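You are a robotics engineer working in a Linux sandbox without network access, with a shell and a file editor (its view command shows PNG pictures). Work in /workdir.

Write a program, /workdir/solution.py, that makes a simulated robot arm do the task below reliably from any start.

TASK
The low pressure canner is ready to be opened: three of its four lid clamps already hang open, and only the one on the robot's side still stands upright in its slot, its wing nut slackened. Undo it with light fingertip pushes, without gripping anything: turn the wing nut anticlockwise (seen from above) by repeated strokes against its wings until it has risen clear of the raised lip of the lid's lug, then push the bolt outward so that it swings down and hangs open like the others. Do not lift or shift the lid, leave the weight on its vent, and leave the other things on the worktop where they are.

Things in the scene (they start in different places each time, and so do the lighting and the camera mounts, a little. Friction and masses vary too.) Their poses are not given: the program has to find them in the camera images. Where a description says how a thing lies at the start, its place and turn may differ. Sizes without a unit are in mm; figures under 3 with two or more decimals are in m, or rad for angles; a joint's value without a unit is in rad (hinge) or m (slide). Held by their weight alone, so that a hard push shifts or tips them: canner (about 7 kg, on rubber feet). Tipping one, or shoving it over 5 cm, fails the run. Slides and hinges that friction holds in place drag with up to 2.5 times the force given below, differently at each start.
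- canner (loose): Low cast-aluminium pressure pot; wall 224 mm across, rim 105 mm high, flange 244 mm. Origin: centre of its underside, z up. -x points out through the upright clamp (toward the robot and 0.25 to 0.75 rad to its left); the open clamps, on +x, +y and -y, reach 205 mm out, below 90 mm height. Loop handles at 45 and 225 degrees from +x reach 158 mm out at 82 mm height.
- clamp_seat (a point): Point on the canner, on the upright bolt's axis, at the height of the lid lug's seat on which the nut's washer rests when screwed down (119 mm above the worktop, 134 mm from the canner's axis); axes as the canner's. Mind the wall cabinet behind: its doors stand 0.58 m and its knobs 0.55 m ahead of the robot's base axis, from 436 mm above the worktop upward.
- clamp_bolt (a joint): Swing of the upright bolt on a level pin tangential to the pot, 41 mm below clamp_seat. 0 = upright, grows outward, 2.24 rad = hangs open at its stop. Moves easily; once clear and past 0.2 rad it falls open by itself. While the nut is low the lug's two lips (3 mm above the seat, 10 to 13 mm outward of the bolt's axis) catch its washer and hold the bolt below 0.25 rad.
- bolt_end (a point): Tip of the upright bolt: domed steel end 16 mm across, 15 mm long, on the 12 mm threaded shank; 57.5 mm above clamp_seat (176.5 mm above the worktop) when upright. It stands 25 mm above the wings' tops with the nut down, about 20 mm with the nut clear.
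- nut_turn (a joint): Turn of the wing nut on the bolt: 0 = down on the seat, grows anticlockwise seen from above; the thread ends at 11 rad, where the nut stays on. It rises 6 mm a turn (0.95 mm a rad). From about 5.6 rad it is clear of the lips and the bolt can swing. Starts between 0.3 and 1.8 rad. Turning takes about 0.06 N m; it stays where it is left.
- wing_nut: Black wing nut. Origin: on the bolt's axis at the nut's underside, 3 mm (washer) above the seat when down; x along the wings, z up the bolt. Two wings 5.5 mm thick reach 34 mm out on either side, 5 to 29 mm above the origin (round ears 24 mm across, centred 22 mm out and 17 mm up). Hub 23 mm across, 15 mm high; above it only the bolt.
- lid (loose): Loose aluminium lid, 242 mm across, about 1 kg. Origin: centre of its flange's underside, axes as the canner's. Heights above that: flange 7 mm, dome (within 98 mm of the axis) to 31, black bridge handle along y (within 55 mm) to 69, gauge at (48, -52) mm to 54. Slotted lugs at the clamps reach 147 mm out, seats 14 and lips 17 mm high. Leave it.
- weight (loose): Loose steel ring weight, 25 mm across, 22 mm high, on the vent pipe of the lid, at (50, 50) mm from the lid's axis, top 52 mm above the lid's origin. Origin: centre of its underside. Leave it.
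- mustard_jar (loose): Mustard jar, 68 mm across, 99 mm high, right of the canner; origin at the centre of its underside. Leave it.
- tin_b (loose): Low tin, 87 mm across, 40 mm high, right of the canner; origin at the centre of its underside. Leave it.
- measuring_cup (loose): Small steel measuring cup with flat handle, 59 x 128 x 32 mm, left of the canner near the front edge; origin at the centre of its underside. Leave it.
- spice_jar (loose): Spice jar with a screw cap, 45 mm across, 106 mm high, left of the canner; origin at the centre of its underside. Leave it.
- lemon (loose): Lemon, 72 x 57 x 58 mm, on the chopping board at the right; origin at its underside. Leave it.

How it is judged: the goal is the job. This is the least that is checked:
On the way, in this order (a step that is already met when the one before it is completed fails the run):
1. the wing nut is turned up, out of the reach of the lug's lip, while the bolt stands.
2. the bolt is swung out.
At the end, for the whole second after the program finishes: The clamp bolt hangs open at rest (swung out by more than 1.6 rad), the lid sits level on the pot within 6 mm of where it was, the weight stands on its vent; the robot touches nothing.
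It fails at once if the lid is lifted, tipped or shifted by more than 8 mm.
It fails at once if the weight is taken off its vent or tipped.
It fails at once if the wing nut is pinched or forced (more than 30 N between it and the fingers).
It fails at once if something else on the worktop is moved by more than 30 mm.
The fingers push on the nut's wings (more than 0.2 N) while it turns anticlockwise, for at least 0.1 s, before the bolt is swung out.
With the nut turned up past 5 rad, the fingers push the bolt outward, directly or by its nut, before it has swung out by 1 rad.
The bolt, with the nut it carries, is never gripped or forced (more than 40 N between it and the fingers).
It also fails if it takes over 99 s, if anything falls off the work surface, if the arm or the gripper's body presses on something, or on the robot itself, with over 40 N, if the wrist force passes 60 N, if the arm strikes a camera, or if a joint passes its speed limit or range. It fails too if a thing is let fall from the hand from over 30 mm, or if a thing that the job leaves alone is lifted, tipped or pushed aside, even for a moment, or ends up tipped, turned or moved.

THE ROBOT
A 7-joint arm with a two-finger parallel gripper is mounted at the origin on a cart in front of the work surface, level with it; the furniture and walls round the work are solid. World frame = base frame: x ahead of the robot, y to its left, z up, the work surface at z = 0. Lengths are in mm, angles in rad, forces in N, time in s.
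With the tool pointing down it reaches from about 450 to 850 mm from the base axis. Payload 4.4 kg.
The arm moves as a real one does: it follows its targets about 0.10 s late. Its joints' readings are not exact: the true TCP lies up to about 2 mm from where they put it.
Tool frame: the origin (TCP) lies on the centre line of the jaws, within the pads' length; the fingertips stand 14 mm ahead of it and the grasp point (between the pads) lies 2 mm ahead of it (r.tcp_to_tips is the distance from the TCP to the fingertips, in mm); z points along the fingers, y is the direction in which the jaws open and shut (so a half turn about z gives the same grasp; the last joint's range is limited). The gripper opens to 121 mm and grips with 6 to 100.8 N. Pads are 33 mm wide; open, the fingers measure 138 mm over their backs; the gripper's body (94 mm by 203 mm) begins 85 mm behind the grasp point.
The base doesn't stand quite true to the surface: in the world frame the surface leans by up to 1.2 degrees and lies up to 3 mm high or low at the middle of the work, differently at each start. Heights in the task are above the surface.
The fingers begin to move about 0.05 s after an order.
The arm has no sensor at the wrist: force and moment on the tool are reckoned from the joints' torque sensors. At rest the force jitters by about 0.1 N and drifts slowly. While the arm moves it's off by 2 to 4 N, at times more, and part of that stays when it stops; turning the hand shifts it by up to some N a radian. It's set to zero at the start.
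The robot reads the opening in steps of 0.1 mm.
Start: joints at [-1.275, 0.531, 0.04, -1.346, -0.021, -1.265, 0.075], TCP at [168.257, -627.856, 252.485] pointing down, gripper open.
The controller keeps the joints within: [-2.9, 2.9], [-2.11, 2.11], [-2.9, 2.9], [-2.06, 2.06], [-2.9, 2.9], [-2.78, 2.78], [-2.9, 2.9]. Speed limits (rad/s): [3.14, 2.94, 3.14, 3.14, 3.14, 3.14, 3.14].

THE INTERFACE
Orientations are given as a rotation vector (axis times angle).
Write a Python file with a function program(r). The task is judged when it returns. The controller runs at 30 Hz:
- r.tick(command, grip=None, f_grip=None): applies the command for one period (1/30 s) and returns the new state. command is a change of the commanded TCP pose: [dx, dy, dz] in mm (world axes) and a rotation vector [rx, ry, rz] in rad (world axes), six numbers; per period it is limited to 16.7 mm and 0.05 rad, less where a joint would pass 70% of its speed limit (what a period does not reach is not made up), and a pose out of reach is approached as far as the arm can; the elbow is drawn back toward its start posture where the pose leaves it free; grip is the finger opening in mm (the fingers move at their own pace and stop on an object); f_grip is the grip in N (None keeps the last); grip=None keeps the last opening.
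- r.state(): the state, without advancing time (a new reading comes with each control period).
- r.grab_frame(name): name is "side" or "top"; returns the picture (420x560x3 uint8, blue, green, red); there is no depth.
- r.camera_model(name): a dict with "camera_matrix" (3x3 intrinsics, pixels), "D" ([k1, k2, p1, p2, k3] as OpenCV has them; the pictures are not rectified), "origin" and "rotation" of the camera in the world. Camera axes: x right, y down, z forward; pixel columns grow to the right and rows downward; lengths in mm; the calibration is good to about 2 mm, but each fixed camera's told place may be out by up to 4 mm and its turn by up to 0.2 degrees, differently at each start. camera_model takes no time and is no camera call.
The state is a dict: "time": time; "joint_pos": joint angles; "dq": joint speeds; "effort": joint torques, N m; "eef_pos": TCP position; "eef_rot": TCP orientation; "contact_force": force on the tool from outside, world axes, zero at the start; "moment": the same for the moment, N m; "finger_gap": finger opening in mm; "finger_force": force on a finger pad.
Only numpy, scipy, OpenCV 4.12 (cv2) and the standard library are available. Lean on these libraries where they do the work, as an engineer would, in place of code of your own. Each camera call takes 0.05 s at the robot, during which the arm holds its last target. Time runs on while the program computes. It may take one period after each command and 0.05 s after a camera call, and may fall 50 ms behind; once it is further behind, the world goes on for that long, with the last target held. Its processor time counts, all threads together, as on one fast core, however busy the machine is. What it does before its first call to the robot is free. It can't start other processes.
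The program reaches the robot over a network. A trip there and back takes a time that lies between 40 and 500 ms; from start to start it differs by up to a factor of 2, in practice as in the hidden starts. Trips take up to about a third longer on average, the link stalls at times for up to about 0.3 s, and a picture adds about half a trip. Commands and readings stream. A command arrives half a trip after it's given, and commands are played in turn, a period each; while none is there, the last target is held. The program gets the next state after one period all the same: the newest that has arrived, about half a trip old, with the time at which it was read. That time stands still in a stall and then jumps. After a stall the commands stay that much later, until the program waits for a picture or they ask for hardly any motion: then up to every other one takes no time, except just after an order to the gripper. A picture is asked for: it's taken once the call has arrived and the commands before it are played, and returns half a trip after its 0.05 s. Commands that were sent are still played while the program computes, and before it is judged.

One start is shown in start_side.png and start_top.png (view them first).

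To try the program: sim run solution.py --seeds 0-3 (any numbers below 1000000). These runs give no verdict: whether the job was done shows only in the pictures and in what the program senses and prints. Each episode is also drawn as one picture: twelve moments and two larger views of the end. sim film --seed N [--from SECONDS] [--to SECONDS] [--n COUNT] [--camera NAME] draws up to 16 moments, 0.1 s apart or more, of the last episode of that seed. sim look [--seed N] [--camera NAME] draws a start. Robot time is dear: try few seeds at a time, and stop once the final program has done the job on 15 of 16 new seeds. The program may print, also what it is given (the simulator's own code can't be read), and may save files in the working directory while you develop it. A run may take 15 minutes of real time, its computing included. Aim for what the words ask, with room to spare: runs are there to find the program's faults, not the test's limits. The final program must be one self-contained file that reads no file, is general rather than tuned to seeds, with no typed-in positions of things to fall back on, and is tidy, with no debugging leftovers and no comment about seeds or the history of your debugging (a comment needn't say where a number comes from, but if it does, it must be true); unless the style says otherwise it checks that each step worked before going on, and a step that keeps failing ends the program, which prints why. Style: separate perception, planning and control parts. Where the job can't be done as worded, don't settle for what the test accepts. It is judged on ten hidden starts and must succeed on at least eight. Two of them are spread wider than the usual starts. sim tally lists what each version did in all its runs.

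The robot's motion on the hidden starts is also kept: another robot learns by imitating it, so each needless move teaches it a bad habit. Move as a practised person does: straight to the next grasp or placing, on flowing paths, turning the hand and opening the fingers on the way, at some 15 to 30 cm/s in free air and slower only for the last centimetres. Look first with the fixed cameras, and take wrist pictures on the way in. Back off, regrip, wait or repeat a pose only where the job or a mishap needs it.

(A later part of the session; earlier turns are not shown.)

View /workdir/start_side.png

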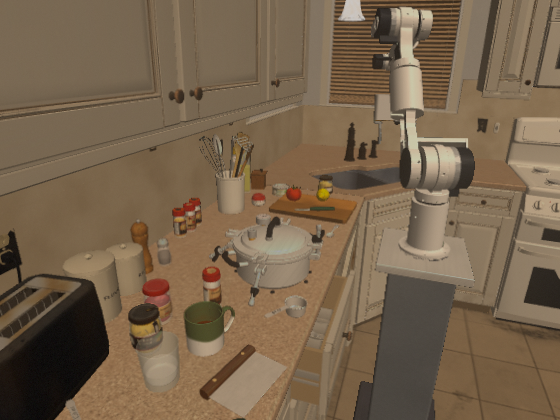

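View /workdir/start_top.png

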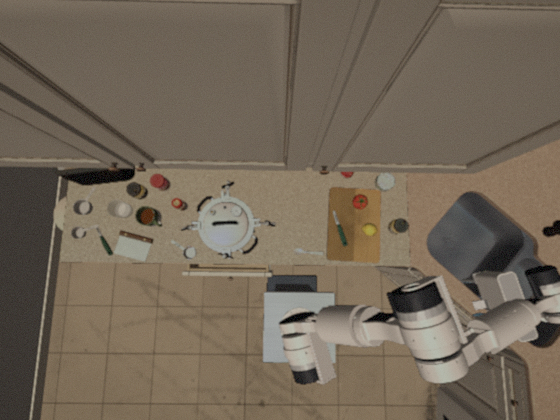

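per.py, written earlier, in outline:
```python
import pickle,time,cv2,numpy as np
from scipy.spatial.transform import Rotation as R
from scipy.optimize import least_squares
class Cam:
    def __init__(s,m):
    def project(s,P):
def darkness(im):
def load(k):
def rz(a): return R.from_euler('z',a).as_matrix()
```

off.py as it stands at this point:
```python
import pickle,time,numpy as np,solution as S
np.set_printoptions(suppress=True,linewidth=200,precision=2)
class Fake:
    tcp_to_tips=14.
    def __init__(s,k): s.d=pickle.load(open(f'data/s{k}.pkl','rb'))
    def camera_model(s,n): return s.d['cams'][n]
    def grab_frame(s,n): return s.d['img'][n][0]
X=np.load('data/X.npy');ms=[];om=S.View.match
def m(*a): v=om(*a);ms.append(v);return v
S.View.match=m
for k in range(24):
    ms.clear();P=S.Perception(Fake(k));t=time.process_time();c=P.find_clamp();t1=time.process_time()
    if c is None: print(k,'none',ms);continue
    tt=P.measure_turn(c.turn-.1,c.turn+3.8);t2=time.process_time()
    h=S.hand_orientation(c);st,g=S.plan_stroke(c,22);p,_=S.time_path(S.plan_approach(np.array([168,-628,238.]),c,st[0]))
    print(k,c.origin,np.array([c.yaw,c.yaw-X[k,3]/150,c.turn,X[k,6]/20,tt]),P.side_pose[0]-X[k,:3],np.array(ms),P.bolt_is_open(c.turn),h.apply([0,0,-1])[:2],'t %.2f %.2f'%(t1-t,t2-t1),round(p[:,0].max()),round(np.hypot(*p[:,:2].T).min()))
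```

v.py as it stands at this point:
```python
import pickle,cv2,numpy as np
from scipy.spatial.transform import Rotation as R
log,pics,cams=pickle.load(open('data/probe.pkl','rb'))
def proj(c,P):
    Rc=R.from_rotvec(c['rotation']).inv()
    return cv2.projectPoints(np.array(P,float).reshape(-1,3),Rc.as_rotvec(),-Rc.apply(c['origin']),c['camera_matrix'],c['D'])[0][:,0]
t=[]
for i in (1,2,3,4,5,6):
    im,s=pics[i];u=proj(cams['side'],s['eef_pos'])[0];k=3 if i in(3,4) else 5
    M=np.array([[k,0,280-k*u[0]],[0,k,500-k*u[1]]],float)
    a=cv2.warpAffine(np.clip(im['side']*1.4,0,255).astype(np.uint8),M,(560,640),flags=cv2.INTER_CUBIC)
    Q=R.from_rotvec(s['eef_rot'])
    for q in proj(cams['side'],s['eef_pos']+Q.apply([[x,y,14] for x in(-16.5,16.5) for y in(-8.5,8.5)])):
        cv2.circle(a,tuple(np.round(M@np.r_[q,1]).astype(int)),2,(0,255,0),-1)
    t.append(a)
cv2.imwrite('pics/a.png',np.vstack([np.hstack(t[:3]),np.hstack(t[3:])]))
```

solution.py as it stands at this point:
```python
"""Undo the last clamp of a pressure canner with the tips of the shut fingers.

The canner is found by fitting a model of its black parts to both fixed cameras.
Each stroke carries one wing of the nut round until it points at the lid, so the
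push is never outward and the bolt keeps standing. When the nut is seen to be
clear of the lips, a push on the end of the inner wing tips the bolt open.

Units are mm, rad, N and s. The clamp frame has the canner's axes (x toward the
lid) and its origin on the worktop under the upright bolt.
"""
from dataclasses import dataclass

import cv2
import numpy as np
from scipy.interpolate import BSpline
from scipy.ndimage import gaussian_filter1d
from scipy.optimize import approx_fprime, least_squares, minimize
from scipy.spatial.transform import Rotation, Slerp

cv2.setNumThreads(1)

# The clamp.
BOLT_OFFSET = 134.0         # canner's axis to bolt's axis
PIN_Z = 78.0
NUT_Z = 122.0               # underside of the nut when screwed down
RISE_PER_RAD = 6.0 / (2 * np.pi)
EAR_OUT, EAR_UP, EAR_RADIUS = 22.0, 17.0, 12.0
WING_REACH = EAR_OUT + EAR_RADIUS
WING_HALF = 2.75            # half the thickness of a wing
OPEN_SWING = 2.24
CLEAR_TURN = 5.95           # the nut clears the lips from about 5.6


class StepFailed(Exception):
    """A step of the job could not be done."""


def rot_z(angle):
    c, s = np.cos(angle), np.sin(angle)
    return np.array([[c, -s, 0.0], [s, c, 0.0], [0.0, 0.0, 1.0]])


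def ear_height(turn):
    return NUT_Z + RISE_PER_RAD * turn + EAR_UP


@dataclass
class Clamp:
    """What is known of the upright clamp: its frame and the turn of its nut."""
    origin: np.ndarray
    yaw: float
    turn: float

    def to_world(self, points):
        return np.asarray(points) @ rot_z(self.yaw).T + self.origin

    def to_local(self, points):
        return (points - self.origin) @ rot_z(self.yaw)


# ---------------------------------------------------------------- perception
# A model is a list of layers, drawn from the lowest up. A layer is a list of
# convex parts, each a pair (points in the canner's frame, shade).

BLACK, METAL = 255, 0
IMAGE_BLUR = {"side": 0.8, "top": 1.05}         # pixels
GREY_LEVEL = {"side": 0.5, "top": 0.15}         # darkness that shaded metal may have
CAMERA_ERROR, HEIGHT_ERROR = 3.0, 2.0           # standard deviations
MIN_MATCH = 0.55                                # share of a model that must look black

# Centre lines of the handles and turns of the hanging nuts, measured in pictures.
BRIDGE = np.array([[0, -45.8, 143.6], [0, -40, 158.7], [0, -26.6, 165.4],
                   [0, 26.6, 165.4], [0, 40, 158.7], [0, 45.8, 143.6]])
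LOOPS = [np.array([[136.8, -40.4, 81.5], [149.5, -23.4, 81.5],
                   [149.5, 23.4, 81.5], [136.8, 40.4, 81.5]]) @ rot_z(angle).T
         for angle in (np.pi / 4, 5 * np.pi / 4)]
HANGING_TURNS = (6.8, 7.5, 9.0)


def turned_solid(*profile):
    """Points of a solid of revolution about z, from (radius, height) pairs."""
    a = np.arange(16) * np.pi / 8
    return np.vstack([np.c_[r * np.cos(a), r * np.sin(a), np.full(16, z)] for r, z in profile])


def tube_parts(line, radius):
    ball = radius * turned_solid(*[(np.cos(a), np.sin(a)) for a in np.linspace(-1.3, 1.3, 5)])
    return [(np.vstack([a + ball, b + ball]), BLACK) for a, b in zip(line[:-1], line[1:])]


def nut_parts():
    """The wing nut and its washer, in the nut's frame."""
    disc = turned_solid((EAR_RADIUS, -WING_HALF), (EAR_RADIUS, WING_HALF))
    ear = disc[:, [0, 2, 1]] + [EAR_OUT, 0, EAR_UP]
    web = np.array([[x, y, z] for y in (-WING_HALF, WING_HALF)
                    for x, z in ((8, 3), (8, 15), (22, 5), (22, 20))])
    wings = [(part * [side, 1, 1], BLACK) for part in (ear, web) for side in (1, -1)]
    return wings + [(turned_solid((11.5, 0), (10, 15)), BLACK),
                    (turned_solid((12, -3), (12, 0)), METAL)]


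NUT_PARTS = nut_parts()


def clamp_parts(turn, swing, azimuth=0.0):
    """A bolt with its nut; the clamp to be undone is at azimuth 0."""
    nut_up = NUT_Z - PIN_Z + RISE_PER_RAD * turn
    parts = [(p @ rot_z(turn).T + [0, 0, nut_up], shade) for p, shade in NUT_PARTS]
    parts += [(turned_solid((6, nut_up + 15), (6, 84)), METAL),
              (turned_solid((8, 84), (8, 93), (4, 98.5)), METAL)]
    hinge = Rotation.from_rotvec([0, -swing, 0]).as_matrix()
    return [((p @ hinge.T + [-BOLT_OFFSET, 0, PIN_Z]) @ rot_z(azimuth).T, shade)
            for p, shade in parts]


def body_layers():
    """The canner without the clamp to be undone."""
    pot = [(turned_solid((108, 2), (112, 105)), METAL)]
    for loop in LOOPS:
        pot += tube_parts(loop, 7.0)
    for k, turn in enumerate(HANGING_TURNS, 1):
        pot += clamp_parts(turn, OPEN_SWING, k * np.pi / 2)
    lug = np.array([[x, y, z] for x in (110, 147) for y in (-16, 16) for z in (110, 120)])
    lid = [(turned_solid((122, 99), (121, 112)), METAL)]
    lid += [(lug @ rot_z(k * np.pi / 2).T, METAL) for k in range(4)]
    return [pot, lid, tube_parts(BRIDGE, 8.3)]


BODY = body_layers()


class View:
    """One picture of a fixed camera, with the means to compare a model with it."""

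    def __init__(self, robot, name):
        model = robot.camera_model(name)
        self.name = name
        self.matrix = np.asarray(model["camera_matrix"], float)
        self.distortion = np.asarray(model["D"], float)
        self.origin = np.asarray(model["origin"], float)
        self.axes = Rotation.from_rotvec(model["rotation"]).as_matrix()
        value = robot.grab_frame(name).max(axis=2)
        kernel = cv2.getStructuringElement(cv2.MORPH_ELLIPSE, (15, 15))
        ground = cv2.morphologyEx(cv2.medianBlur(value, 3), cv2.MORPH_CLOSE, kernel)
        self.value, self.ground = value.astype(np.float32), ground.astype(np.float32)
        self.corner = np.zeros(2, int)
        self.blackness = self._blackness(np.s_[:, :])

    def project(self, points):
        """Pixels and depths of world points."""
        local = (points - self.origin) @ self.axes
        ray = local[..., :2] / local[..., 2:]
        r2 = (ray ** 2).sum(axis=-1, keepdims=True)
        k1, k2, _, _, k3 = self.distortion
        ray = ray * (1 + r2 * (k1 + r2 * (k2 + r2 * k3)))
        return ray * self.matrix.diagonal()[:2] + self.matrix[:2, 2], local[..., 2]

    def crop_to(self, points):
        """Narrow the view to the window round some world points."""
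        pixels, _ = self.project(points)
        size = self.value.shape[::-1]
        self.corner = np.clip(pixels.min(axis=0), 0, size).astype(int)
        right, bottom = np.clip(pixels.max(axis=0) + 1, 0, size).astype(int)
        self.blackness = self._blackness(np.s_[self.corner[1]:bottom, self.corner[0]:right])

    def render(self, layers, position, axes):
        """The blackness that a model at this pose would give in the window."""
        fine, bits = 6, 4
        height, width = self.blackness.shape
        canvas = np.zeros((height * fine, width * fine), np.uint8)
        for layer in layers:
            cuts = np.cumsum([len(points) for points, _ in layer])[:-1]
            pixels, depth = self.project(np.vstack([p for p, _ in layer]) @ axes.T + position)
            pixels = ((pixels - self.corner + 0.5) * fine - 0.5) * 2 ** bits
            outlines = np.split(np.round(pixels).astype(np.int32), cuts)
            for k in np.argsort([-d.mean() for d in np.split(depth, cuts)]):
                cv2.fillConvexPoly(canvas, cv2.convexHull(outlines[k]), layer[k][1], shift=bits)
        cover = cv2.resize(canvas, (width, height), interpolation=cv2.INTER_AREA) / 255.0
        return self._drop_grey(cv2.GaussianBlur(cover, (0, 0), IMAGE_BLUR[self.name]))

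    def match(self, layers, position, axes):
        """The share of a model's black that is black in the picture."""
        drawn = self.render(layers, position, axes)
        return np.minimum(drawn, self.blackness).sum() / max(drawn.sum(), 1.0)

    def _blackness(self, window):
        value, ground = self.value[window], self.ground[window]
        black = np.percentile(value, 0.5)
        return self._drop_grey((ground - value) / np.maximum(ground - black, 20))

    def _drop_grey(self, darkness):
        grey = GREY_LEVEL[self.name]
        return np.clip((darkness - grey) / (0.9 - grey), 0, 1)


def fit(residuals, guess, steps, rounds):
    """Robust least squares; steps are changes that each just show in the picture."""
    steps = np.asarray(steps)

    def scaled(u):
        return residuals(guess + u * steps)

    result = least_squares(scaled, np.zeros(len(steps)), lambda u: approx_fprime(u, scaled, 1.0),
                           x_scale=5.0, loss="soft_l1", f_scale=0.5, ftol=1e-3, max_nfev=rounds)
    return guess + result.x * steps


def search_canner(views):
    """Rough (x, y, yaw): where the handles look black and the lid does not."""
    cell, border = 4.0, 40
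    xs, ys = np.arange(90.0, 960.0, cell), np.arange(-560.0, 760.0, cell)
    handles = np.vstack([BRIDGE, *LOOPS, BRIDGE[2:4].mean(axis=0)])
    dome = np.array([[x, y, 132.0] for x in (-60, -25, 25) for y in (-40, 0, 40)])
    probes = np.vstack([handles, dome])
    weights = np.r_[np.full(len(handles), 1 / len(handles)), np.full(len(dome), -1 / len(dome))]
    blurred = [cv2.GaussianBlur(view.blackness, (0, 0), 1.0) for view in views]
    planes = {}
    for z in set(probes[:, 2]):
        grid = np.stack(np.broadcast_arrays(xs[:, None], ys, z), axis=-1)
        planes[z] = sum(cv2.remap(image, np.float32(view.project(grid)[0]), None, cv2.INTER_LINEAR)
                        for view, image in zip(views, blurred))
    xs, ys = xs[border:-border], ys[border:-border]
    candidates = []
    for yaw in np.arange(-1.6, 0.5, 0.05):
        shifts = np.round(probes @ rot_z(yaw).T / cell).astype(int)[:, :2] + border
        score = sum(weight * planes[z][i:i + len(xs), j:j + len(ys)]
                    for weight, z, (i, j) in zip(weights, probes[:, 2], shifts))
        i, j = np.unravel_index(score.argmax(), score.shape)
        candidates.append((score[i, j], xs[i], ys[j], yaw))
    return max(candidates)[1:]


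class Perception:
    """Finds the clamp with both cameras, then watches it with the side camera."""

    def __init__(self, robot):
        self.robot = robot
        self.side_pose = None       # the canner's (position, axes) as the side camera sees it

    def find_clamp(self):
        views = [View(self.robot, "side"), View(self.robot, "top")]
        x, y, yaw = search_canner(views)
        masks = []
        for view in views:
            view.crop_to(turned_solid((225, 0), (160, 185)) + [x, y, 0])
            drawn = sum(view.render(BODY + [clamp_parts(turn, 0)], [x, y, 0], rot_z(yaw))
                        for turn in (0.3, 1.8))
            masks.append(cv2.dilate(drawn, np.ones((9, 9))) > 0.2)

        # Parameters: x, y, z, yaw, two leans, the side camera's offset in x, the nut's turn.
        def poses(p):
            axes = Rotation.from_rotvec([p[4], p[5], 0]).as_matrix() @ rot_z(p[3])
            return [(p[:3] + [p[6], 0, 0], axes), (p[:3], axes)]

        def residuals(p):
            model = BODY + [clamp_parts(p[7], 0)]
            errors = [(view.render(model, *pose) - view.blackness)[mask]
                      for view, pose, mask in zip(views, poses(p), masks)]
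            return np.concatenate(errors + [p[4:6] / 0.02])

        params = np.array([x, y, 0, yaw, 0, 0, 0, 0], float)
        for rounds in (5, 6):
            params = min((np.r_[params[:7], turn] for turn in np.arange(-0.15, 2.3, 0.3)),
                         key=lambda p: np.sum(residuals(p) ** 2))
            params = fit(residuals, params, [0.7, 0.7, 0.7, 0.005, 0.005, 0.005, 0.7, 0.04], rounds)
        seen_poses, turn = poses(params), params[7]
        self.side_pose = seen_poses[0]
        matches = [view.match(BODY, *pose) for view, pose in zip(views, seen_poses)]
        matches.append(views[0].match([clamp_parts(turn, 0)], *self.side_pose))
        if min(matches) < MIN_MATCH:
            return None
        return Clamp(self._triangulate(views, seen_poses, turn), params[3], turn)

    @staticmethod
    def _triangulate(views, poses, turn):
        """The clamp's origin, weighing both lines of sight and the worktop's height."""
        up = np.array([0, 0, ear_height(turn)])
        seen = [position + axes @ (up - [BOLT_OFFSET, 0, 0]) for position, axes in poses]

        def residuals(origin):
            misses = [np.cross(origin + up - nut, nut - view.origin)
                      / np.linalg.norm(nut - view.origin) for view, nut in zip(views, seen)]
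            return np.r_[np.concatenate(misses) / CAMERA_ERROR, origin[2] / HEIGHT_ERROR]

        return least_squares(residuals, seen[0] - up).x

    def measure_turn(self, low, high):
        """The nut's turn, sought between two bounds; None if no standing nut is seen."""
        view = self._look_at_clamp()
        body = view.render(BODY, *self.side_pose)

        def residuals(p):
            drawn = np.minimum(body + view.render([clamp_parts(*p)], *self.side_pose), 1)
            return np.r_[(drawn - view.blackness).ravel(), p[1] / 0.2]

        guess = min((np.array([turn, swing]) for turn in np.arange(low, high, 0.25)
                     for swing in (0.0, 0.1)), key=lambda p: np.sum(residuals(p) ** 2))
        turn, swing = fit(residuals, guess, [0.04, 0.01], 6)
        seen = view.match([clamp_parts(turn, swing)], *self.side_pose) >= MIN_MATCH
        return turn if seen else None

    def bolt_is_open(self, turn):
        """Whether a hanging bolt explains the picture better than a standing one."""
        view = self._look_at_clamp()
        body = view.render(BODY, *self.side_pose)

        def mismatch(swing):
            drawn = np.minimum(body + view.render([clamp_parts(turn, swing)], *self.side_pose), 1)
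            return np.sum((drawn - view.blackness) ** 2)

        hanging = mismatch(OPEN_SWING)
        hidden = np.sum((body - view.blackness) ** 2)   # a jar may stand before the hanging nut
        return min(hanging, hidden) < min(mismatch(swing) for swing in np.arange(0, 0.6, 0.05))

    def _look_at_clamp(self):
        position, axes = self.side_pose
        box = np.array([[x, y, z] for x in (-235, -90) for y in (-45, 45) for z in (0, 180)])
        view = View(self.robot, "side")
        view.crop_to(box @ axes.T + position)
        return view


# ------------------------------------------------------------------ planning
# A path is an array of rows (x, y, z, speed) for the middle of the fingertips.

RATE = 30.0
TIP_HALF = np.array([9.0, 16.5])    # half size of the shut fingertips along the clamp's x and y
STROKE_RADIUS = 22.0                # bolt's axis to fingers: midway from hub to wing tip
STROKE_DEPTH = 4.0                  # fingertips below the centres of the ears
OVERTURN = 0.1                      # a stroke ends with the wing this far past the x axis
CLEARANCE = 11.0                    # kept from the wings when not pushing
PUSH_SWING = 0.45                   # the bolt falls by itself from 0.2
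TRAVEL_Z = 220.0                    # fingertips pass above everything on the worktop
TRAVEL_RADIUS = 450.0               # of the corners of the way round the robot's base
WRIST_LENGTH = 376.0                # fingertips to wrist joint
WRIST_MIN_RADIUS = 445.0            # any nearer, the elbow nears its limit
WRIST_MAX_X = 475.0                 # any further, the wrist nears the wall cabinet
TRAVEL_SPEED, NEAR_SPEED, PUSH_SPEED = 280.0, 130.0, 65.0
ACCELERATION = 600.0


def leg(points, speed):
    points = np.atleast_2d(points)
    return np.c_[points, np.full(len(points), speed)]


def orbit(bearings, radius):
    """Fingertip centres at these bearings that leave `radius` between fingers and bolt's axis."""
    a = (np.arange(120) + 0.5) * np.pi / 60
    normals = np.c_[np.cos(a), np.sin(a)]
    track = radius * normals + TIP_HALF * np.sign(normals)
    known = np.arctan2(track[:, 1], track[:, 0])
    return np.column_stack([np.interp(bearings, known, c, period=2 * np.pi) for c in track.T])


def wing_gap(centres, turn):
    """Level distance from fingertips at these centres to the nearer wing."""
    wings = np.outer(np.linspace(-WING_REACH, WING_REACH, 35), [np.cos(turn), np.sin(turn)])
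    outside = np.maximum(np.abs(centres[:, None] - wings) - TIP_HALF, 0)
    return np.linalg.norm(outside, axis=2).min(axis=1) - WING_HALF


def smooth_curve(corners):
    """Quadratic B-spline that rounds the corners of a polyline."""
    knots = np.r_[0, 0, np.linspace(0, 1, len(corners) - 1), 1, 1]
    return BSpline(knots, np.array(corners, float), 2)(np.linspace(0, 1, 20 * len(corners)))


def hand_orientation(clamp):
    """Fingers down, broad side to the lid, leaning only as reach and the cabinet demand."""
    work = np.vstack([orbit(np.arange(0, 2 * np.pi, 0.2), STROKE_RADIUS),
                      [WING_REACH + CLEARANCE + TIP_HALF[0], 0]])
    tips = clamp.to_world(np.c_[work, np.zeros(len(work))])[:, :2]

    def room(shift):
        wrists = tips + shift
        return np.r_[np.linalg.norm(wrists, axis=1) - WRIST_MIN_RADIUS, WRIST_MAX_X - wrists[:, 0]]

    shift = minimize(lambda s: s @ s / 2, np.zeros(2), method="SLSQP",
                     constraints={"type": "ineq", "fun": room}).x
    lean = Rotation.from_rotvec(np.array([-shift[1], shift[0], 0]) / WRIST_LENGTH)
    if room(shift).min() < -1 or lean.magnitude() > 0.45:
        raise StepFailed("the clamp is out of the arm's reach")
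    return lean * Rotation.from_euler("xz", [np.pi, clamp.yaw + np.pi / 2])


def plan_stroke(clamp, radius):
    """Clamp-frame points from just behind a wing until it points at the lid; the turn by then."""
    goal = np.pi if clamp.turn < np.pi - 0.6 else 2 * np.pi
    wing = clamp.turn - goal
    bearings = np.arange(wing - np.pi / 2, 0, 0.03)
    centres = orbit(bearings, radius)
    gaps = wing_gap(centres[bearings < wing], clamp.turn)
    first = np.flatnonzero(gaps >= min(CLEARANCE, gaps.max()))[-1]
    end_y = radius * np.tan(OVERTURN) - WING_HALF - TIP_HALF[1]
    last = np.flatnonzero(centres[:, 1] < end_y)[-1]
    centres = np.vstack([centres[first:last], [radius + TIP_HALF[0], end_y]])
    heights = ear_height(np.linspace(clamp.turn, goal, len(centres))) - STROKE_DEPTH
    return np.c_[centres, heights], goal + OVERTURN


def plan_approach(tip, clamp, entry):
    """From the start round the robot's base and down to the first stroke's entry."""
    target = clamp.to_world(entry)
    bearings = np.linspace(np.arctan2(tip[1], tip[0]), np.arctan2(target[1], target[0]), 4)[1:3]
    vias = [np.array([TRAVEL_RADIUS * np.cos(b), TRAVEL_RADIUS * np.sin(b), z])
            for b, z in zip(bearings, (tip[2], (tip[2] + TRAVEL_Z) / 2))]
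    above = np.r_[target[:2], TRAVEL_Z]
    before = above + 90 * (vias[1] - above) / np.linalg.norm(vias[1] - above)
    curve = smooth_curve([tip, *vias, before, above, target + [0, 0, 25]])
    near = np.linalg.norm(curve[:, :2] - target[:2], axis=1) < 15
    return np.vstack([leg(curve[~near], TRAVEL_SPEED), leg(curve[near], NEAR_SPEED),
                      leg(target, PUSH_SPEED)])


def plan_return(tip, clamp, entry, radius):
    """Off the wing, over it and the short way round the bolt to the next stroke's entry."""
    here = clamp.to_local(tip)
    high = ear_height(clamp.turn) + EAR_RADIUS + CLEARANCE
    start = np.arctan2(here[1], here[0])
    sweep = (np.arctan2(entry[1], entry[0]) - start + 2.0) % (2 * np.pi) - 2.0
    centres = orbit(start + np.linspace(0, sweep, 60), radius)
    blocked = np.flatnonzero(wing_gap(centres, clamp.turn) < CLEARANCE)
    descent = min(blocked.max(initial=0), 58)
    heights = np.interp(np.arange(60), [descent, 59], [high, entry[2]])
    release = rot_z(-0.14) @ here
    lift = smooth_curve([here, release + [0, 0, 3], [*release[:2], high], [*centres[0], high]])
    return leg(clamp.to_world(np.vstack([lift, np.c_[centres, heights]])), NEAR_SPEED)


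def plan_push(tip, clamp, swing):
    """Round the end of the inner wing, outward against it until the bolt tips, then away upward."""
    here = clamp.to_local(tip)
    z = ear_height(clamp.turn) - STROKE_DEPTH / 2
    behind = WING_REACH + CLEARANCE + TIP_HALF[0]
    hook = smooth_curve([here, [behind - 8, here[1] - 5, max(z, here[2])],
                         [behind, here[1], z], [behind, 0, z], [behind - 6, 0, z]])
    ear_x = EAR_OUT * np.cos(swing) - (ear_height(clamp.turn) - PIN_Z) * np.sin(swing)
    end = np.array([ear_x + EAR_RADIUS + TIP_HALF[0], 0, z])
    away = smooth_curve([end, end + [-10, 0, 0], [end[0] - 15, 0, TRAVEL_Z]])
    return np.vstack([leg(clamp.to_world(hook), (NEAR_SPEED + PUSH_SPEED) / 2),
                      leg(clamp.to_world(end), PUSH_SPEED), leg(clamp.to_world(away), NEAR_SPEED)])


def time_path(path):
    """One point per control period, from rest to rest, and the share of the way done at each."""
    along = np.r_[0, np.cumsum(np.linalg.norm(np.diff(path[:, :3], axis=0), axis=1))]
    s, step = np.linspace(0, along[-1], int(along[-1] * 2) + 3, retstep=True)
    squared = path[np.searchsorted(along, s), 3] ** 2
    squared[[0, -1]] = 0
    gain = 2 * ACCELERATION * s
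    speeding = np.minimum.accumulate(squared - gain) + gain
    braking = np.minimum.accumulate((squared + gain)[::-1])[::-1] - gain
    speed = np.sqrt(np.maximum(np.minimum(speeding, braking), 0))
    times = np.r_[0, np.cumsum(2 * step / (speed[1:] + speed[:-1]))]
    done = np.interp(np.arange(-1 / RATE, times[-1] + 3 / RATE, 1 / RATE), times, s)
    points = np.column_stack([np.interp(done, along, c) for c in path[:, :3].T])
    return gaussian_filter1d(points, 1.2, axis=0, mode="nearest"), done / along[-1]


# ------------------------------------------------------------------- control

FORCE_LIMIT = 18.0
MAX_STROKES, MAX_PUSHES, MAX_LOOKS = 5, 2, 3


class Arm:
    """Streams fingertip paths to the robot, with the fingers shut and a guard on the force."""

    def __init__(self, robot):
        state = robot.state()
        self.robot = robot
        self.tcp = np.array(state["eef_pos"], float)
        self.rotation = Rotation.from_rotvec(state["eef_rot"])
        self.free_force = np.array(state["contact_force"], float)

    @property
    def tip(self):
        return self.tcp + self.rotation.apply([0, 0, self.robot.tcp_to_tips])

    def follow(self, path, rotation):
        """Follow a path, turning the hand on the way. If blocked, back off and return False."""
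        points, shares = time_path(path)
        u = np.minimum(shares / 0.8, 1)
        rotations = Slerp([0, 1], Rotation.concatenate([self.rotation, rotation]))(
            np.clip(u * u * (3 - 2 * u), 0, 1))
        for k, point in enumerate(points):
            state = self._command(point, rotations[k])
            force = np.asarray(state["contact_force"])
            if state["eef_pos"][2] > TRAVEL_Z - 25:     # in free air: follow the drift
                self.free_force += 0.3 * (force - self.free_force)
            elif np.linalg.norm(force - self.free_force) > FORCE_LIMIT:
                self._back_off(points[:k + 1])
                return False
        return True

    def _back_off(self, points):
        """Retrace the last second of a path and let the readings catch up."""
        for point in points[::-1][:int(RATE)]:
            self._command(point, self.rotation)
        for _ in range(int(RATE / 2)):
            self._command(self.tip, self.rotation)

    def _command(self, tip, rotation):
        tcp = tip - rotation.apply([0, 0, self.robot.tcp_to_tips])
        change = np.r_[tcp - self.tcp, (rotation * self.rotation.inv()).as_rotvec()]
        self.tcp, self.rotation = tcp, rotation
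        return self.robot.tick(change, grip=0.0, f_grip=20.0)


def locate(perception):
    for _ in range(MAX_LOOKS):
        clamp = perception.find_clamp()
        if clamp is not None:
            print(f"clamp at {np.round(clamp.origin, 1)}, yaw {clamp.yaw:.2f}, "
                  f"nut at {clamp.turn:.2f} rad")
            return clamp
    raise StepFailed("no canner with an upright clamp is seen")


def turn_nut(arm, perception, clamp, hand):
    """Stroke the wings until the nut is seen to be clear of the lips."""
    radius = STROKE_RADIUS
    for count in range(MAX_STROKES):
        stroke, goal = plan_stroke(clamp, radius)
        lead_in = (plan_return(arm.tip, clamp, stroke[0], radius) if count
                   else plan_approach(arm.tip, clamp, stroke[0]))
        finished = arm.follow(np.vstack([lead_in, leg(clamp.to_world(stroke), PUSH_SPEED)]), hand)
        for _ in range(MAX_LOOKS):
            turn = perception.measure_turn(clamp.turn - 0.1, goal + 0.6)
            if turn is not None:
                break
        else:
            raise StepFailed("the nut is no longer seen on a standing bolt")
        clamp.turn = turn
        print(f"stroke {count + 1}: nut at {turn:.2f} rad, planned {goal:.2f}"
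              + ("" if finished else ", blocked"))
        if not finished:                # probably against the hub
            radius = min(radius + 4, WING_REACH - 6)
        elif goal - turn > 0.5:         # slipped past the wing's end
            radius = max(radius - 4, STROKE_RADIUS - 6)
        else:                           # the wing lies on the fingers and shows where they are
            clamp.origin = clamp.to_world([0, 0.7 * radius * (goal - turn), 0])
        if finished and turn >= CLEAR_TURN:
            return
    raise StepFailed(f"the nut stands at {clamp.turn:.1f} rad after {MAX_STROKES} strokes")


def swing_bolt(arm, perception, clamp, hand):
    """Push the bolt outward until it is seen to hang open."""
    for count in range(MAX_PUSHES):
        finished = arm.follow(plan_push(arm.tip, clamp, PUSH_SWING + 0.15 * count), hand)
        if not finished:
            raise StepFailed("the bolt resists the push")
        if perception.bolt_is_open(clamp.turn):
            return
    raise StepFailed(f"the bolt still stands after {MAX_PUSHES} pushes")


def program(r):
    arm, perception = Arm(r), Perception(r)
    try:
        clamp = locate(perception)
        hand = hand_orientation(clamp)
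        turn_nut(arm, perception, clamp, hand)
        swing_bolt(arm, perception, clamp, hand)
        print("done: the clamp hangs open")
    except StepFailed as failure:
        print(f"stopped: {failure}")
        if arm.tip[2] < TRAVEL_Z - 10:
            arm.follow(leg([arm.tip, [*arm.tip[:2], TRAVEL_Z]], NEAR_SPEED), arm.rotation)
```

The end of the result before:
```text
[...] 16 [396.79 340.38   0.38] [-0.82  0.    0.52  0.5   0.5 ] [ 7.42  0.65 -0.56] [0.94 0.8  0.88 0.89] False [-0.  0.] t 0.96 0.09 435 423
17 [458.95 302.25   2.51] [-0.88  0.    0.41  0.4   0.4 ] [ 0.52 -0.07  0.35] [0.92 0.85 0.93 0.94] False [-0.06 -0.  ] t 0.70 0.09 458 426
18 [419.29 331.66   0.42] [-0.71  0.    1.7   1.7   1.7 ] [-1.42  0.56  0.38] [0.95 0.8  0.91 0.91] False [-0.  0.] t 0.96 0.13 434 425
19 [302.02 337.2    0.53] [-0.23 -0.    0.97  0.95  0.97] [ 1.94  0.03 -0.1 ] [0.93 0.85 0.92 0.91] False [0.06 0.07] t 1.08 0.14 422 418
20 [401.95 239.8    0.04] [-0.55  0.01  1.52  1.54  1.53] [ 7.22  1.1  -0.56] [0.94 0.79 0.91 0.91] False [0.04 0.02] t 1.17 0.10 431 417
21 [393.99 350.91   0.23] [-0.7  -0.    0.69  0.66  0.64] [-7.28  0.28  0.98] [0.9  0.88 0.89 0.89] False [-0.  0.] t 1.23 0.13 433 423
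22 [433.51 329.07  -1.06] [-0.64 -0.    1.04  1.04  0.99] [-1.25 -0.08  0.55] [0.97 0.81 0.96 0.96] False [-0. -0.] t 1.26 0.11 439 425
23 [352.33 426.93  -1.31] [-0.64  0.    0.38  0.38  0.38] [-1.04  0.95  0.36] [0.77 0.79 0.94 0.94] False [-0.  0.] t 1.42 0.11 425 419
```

```bash
cd /workdir; cat > wrap.txt <<'E'


_program=program
def program(r):
    import pickle
    class W:
        tcp_to_tips=r.tcp_to_tips;log=[];fr=[]
        def state(s): return r.state()
        def camera_model(s,n): return r.camera_model(n)
        def grab_frame(s,n):
            im=r.grab_frame(n);s.fr.append((n,im,r.state(),len(s.log)));return im
        def tick(s,c,**k):
            st=r.tick(c,**k);s.log.append((c,st));return st
    w=W();_program(w)
    q=np.array([s['joint_pos'] for c,s in w.log])
    k=int(abs(r.camera_model('top')['origin'][0])*1000);print('q4',q[:,3].min().round(3));print('saved',k)
    pickle.dump((w.log,w.fr,{n:r.camera_model(n) for n in('side','top')}),open('/workdir/data/r_%d.pkl'%k,'wb'))
E
cat > run.sh <<'E'
cat ${2:-solution.py} wrap.txt > dev.py; sim run dev.py --seeds $1 > r.log; grep -v saved r.log; awk '/^seed [0-9]+:/{s=$2+0} /saved/{print "mv data/r_"$2".pkl data/r"s".pkl"}' r.log | sh
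E
sh run.sh 1-2
```

```text
seed 1: ran (15.58 s, 0.41 s of it while the program computed)
  peaks (forces smoothed over 0.04 s; joint_speed as a share of its limit): {'wrist_N': 4.23, 'joint_speed': 0.18}
  printed:
    clamp at [388.2 207.1   1.5], yaw -0.32, nut at 0.84 rad
    stroke 1: nut at 3.27 rad, planned 3.24
    stroke 2: nut at 6.39 rad, planned 6.38
    done: the clamp hangs open
    q4 -2.041
seed 2: ran (15.74 s, 0.5 s of it while the program computed)
  peaks (forces smoothed over 0.04 s; joint_speed as a share of its limit): {'wrist_N': 4.41, 'joint_speed': 0.2}
  printed:
    clamp at [474.8 254.7  -1.1], yaw -0.77, nut at 0.94 rad
    stroke 1: nut at 3.25 rad, planned 3.24
    stroke 2: nut at 6.40 rad, planned 6.38
    done: the clamp hangs open
    q4 -2.034
seed 1 drawn, picture: /workdir/pics/film_27_1.png
seed 2 drawn, picture: /workdir/pics/film_27_2.png
2 run
```

```bash
cd /workdir; sim film --seed 2 --from 6.5 --to 15.5 --n 16 --camera side
cat > ana.py <<'E'
import pickle,sys,cv2,numpy as np
from per import Cam
rows=[]
for k in sys.argv[1:]:
    log,fr,cams=pickle.load(open(f'data/r{k}.pkl','rb'))
    P=np.array([s['eef_pos'] for c,s in log]);F=np.array([s['contact_force'] for c,s in log]);V=np.array([np.linalg.norm(c[:3])*30 for c,s in log])
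    i0=np.argmax(P[:,2]<195);F=F-F[i0-3:i0].mean(0);print(k,'peak',np.linalg.norm(F[i0:],axis=1).max().round(1),'fz',F[i0:,2].max().round(1),'vmax',V.max().round(),'ff',max(s['finger_force'] for c,s in log))
    g=np.full((300,600,3),255,np.uint8);x=np.linspace(0,599,len(F))
    for f in(-10,-5,0,5,10):cv2.line(g,(0,130-10*f),(600,130-10*f),(220,220,220))
    for f in fr: cv2.line(g,(600*f[3]//len(F),0),(600*f[3]//len(F),300),(200,200,200))
    for y,c in((130-10*F[:,0],(0,0,255)),(130-10*F[:,1],(0,160,0)),(130-10*F[:,2],(255,0,0)),(299-V/3,(0,0,0)),(299-(P[:,2]-140),(200,0,200))):
        cv2.polylines(g,[np.c_[x,y].astype(np.int32)],False,c,1,cv2.LINE_AA)
    u=Cam(cams['side']).project(np.r_[P[-1,:2],95])[0];M=np.array([[4,0,140-4*u[0]],[0,4,130-4*u[1]]])
    s=[f[1] for f in fr if f[0]=='side'];s=s[:2]+s[-2:]
    rows.append(np.hstack([g]+[cv2.warpAffine(cv2.convertScaleAbs(i,alpha=1.3),M,(300,300),flags=cv2.INTER_CUBIC) for i in s]));cv2.putText(rows[-1],k,(5,20),0,.7,(0,0,0),2)
cv2.imwrite('pics/a.png',np.vstack(rows))
E
python3 ana.py 1 2
```

View /workdir/pics/a.png

View /workdir/pics/film_27_2.png

```text
picture: /workdir/pics/part_0_2.png
1 peak 5.9 fz 0.1 vmax 281.0 ff 1.792230186110828
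2 peak 6.2 fz 0.6 vmax 280.0 ff 1.6063047107309103
```

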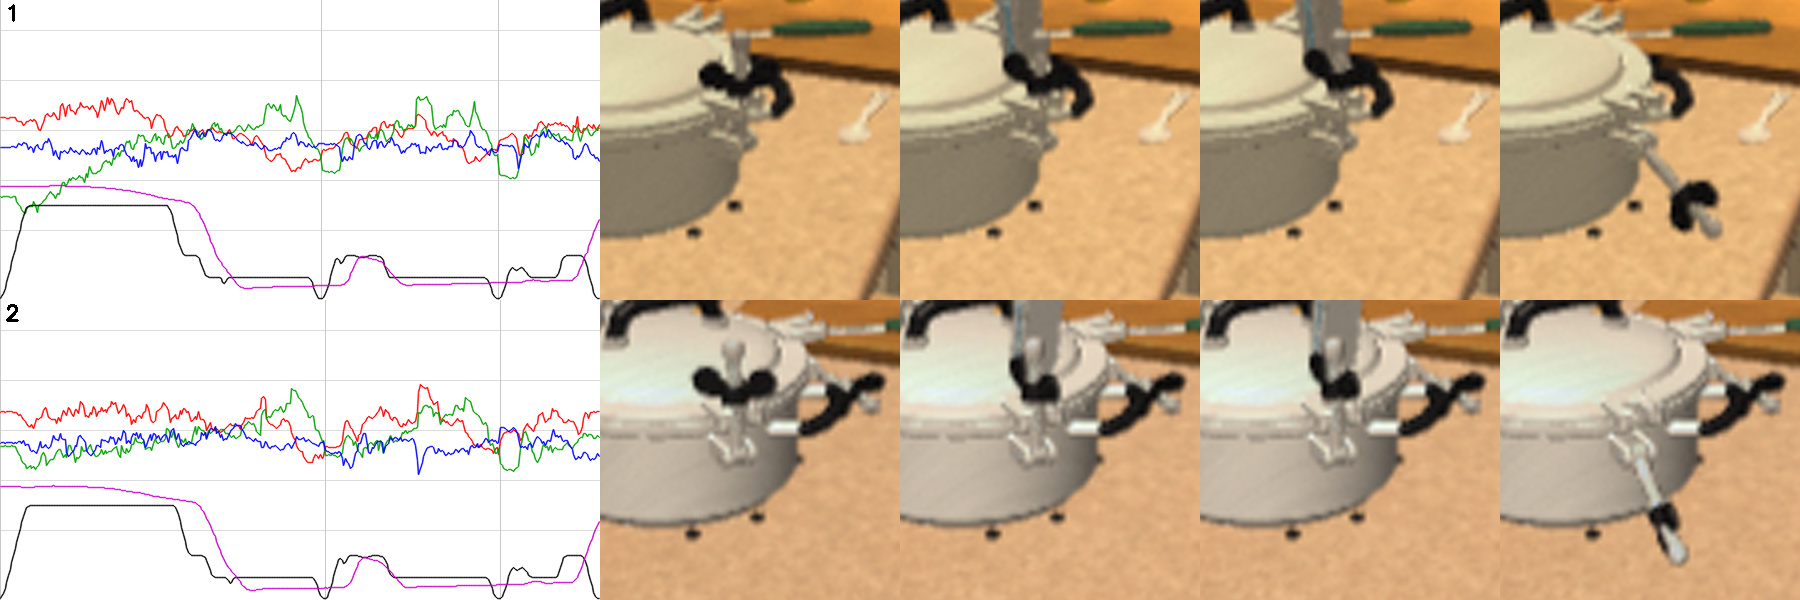

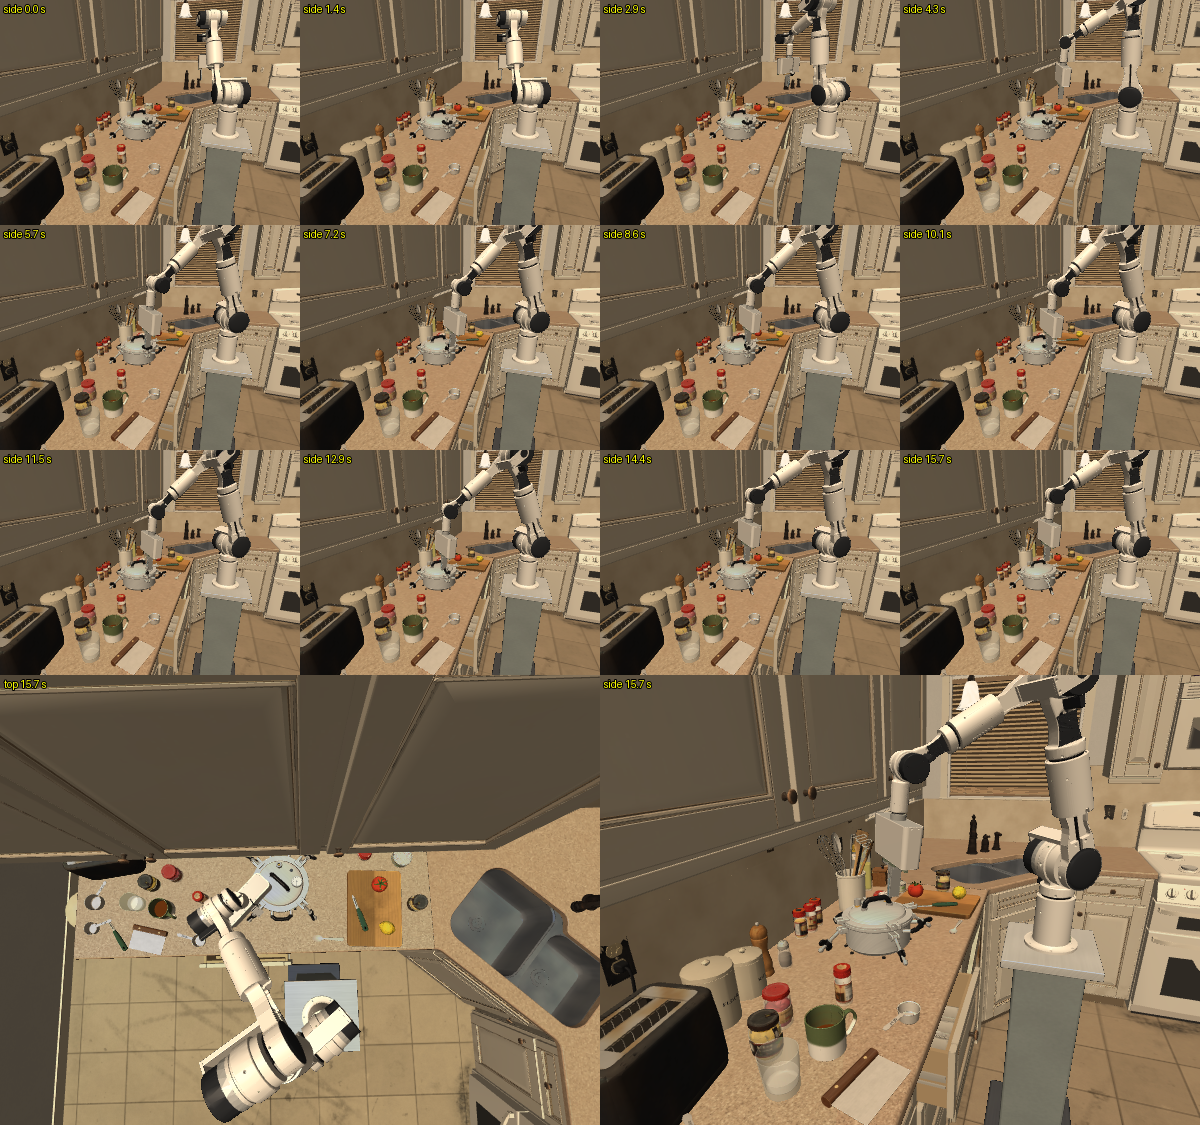

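```bash
cd /workdir; python3 - <<'E'
import re
s=open('solution.py').read()
def rep(a,b):
    global s
    assert s.count(a)==1,a
    s=s.replace(a,b)
rep('''        guess = min((np.array([turn, swing]) for turn in np.arange(low, high, 0.25)
                     for swing in (0.0, 0.1)), key=lambda p: np.sum(residuals(p) ** 2))
        turn, swing = fit(residuals, guess, [0.04, 0.01], 6)
        seen = view.match([clamp_parts(turn, swing)], *self.side_pose) >= MIN_MATCH
        return turn if seen else None
''','''        def mismatch(p):
            return np.sum(residuals(p) ** 2)

        turns = np.arange(max(low, high - np.pi), high, 0.2)
        guess = min((np.array([t, swing]) for t in turns for swing in (0.0, 0.1)), key=mismatch)
        best = fit(residuals, guess, [0.04, 0.01], 6)
        # Half a turn less looks the same but for the nut's height.
        lower = best - [np.pi, 0]
        if lower[0] > low:
            lower = fit(residuals, lower, [0.04, 0.01], 4)
            if mismatch(lower) < mismatch(best) - 0.5:
                best = lower
        return best[0] if view.match([clamp_parts(*best)], *self.side_pose) >= MIN_MATCH else None
''')
rep("clamp.turn - 0.1, goal + 0.6","clamp.turn - 0.3, goal + 0.6")
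rep("TRAVEL_Z = 220.0 ","TRAVEL_Z = 210.0 ")
rep("TRAVEL_RADIUS = 450.0               # of the corners of the way round the robot's base","TRAVEL_RADIUS = 450.0               # of the corners of the wrist's way round the robot's base")
rep("WRIST_MIN_RADIUS = 445.0","WRIST_MIN_RADIUS = 450.0")
rep('''TRAVEL_SPEED, NEAR''','''HAND_LENGTH = 235.0                 # fingertips to the top of the gripper's body
HAND_MAX_X = 455.0                  # any further, that top's corners near the wall cabinet
TRAVEL_SPEED, NEAR''')
rep('''        return np.r_[np.linalg.norm(wrists, axis=1) - WRIST_MIN_RADIUS, WRIST_MAX_X - wrists[:, 0]]
''','''        hand_x = clamp.origin[0] + shift[0] * HAND_LENGTH / WRIST_LENGTH
        return np.r_[np.linalg.norm(wrists, axis=1) - WRIST_MIN_RADIUS,
                     WRIST_MAX_X - wrists[:, 0], HAND_MAX_X - hand_x]
''')
rep("def plan_approach(tip, clamp, entry):","def plan_approach(tip, clamp, entry, hand):")
rep('''    above = np.r_[target''','''    vias[1][:2] += hand.apply([0, 0, WRIST_LENGTH])[:2]
    above = np.r_[target''')
rep("plan_approach(arm.tip, clamp, stroke[0])","plan_approach(arm.tip, clamp, stroke[0], hand)")
rep('''        return self.tcp + self.rotation.apply([0, 0, self.robot.tcp_to_tips])''','''        """Straight below the TCP, so that a lean of the hand keeps the pads on the path."""
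        return self.tcp - [0, 0, self.robot.tcp_to_tips]''')
rep("tcp = tip - rotation.apply([0, 0, self.robot.tcp_to_tips])","tcp = tip + [0, 0, self.robot.tcp_to_tips]")
rep('''state["eef_pos"][2] > TRAVEL_Z - 25''','''state["eef_pos"][2] > TRAVEL_Z - 15''')
open('solution.py','w').write(s)
E
sed -i 's/c,st\[0\]))/c,st[0],h))/' off.py
cat > geo.py <<'E'
import numpy as np,solution as S,pickle
from scipy.spatial.transform import Rotation as R
from per import Cam
log,pics,cams=pickle.load(open('data/probe.pkl','rb'));st=pics[4][1];c=Cam(cams['side']);u=c.project(st['eef_pos'])[0]
for h in(215,225,235,245):print(h,(c.project(st['eef_pos']+[0,47,h-14])[0]-u)*3+[280,1140])
class F:
    tcp_to_tips=14.
    def __init__(s): s.p=np.array([168.3,-627.8,252.5]);s.R=R.from_rotvec([-2.4923,1.91225,0]);s.L=[]
    def state(s): return dict(eef_pos=s.p,eef_rot=s.R.as_rotvec(),contact_force=np.zeros(3))
    def tick(s,c,**k): s.p=s.p+c[:3];s.R=R.from_rotvec(c[3:])*s.R;s.L.append((s.p,s.R.as_matrix(),c));return s.state()
fing=np.array([[x,y*(8.5+.1*h),14-h] for h in range(0,50,4) for x in np.linspace(-16.5,16.5,9) for y in(-1,-.5,0,.5,1)])
body=np.array([[x,y,14-h] for x in(-47,47) for y in(-101,101) for h in range(100,236,5)])
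for x,y,yaw,t in[(302,315,-.3,1.6),(358,233,-.24,1.3),(388,207,-.3,.3),(340,190,-.1,1.8),(270,290,-.1,.3),(420,140,-.4,1),(475,255,-.77,.9),(463,368,-.6,.3),(468,263,-1,.3),(470,200,-.2,.3),(500,250,-.8,.3),(520,350,-1.1,.3),(350,470,-.7,1.8),(450,450,-1.2,.3)]:
    f=F();a=S.Arm(f);c=S.Clamp(np.array([x,y,0.]),yaw,t);h=S.hand_orientation(c)
    s,g=S.plan_stroke(c,22);a.follow(np.vstack([S.plan_approach(a.tip,c,s[0],h),S.leg(c.to_world(s),65)]),h);c.turn=g
    s,g=S.plan_stroke(c,22);a.follow(np.vstack([S.plan_return(a.tip,c,s[0],22),S.leg(c.to_world(s),65)]),h);c.turn=g
    a.follow(S.plan_push(a.tip,c,.45),h)
    B=np.vstack([p+body@Q.T for p,Q,_ in f.L]);W=np.array([p-361.8*Q[:,2] for p,Q,_ in f.L]);G=c.to_local(np.vstack([p+fing@Q.T for p,Q,_ in f.L]));C=np.array([l[2] for l in f.L])
    print((x,y,yaw,t),'lean %.2f'%np.arccos(-h.apply([0,0,1])[2]),'body x %.0f'%B[B[:,2]>425,0].max(),'near knob %.0f'%B[(B[:,2]>425)&((abs(B[:,1]+26)<70)|(B[:,1]>480)),0].max(),'wrist x %.0f'%W[:,0].max(),'reach %.0f'%(np.linalg.norm(W-[0,0,287],axis=1).min()-np.hypot(431.8,224.8)),'bolt gap %.1f'%(np.linalg.norm(G-[0,0,168.5],axis=1).min()-8),'rot %.3f'%np.linalg.norm(C[:,3:],axis=1).max(),'acc %.0f'%(900*np.linalg.norm(np.diff(C[:,:3],axis=0),axis=1).max()),len(C)/30)
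E
python3 geo.py; python3 off.py | cut -c1-62
```

```text
215 [252.15 811.35]
225 [251.94 790.73]
235 [251.73 769.86]
245 [251.51 748.75]
(302, 315, -0.3, 1.6) lean 0.14 body x 525 near knob 525 wrist x 436 reach 13 bolt gap -6.4 rot 0.040 acc 1538 11.233333333333333
(358, 233, -0.24, 1.3) lean 0.17 body x 525 near knob 525 wrist x 459 reach 12 bolt gap -6.6 rot 0.044 acc 1538 11.333333333333334
(388, 207, -0.3, 0.3) lean 0.14 body x 533 near knob 533 wrist x 471 reach 13 bolt gap -6.4 rot 0.041 acc 1538 11.933333333333334
(340, 190, -0.1, 1.8) lean 0.27 body x 516 near knob 516 wrist x 470 reach 8 bolt gap -6.9 rot 0.051 acc 1538 10.566666666666666
(270, 290, -0.1, 0.3) lean 0.25 body x 518 near knob 518 wrist x 447 reach 7 bolt gap -6.8 rot 0.041 acc 1538 12.266666666666667
(420, 140, -0.4, 1) lean 0.28 body x 542 near knob 542 wrist x 472 reach 8 bolt gap -6.1 rot 0.042 acc 1538 11.433333333333334
(475, 255, -0.77, 0.9) lean 0.11 body x 559 near knob 559 wrist x 476 reach 30 bolt gap -6.3 rot 0.032 acc 1538 11.933333333333334
(463, 368, -0.6, 0.3) lean 0.09 body x 561 near knob 555 wrist x 473 reach 40 bolt gap -6.4 rot 0.031 acc 1538 12.566666666666666
(468, 263, -1, 0.3) lean 0.09 body x 552 near knob 550 wrist x 476 reach 34 bolt gap -6.5 rot 0.028 acc 1538 12.2
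(470, 200, -0.2, 0.3) lean 0.18 body x 572 near knob 572 wrist x 475 reach 15 bolt gap -6.4 rot 0.042 acc 1538 12.0
(500, 250, -0.8, 0.3) lean 0.19 body x 574 near knob 574 wrist x 471 reach 21 bolt gap -6.2 rot 0.031 acc 1538 12.233333333333333
(520, 350, -1.1, 0.3) lean 0.28 body x 572 near knob 570 wrist x 461 reach 31 bolt gap -6.2 rot 0.024 acc 1538 12.6
(350, 470, -0.7, 1.8) lean 0.00 body x 514 near knob 514 wrist x 422 reach 39 bolt gap -7.2 rot 0.030 acc 1538 11.733333333333333
(450, 450, -1.2, 0.3) lean 0.04 body x 535 near knob 511 wrist x 475 reach 42 bolt gap -7.0 rot 0.022 acc 1538 12.833333333333334
0 [301.74 315.22  -0.07] [-0.3  -0.    1.62  1.62  1.62] [-4.4
1 [388.18 207.13   1.45] [-0.32  0.    0.84  0.84  0.85] [-0.0
2 [474.79 254.73  -1.06] [-0.77 -0.    0.94  0.93  0.92] [2.04
3 [343.68 338.52  -0.42] [-0.45  0.    0.96  0.94  0.96] [1.04
4 [399.98 338.93   1.26] [-1.01  0.    0.94  0.93  0.96] [ 3.9
5 [463.16 367.87   0.81] [-0.6   0.    0.97  0.95  1.02] [0.32
6 [442.83 398.5    1.37] [-0.66 -0.    0.3   0.29  0.3 ] [0.47
7 [350.21 297.89   0.36] [-0.39  0.    0.69  0.7   0.72] [ 2.2
8 [392.84 300.52   0.43] [-0.17 -0.    0.59  0.58  0.59] [-0.6
9 [444.93 295.34  -1.74] [-0.52 -0.    0.31  0.3   0.34] [-3.4
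10 [468.1  263.47   0.23] [-1.01 -0.    1.18  1.17  1.2 ] [0.0
11 [433.03 346.46  -0.7 ] [-1.09  0.    1.31  1.31  1.31] [14.
12 [294.66 340.4   -0.47] [-0.19  0.    0.45  0.44  0.45] [ 1.
13 [359.5  380.61   1.44] [-0.58 -0.    1.44  1.45  1.44] [-9.
14 [357.89 233.52  -0.29] [-0.24 -0.    1.29  1.28  1.3 ] [ 3.
15 [428.33 340.9   -0.55] [-0.73 -0.    1.14  1.14  1.15] [-1.
16 [396.79 340.38   0.38] [-0.82  0.    0.52  0.5   0.53] [ 7.
17 [458.95 302.25   2.51] [-0.88  0.    0.41  0.4   0.41] [ 0.
18 [419.29 331.66   0.42] [-0.71  0.    1.7   1.7   1.7 ] [-1.
19 [302.02 337.2    0.53] [-0.23 -0.    0.97  0.95  0.96] [ 1.
20 [401.95 239.8    0.04] [-0.55  0.01  1.52  1.54  1.56] [ 7.
21 [393.99 350.91   0.23] [-0.7  -0.    0.69  0.66  0.71] [-7.
22 [433.51 329.07  -1.06] [-0.64 -0.    1.04  1.04  1.02] [-1.
23 [352.33 426.93  -1.31] [-0.64  0.    0.38  0.38  0.39] [-1.
```

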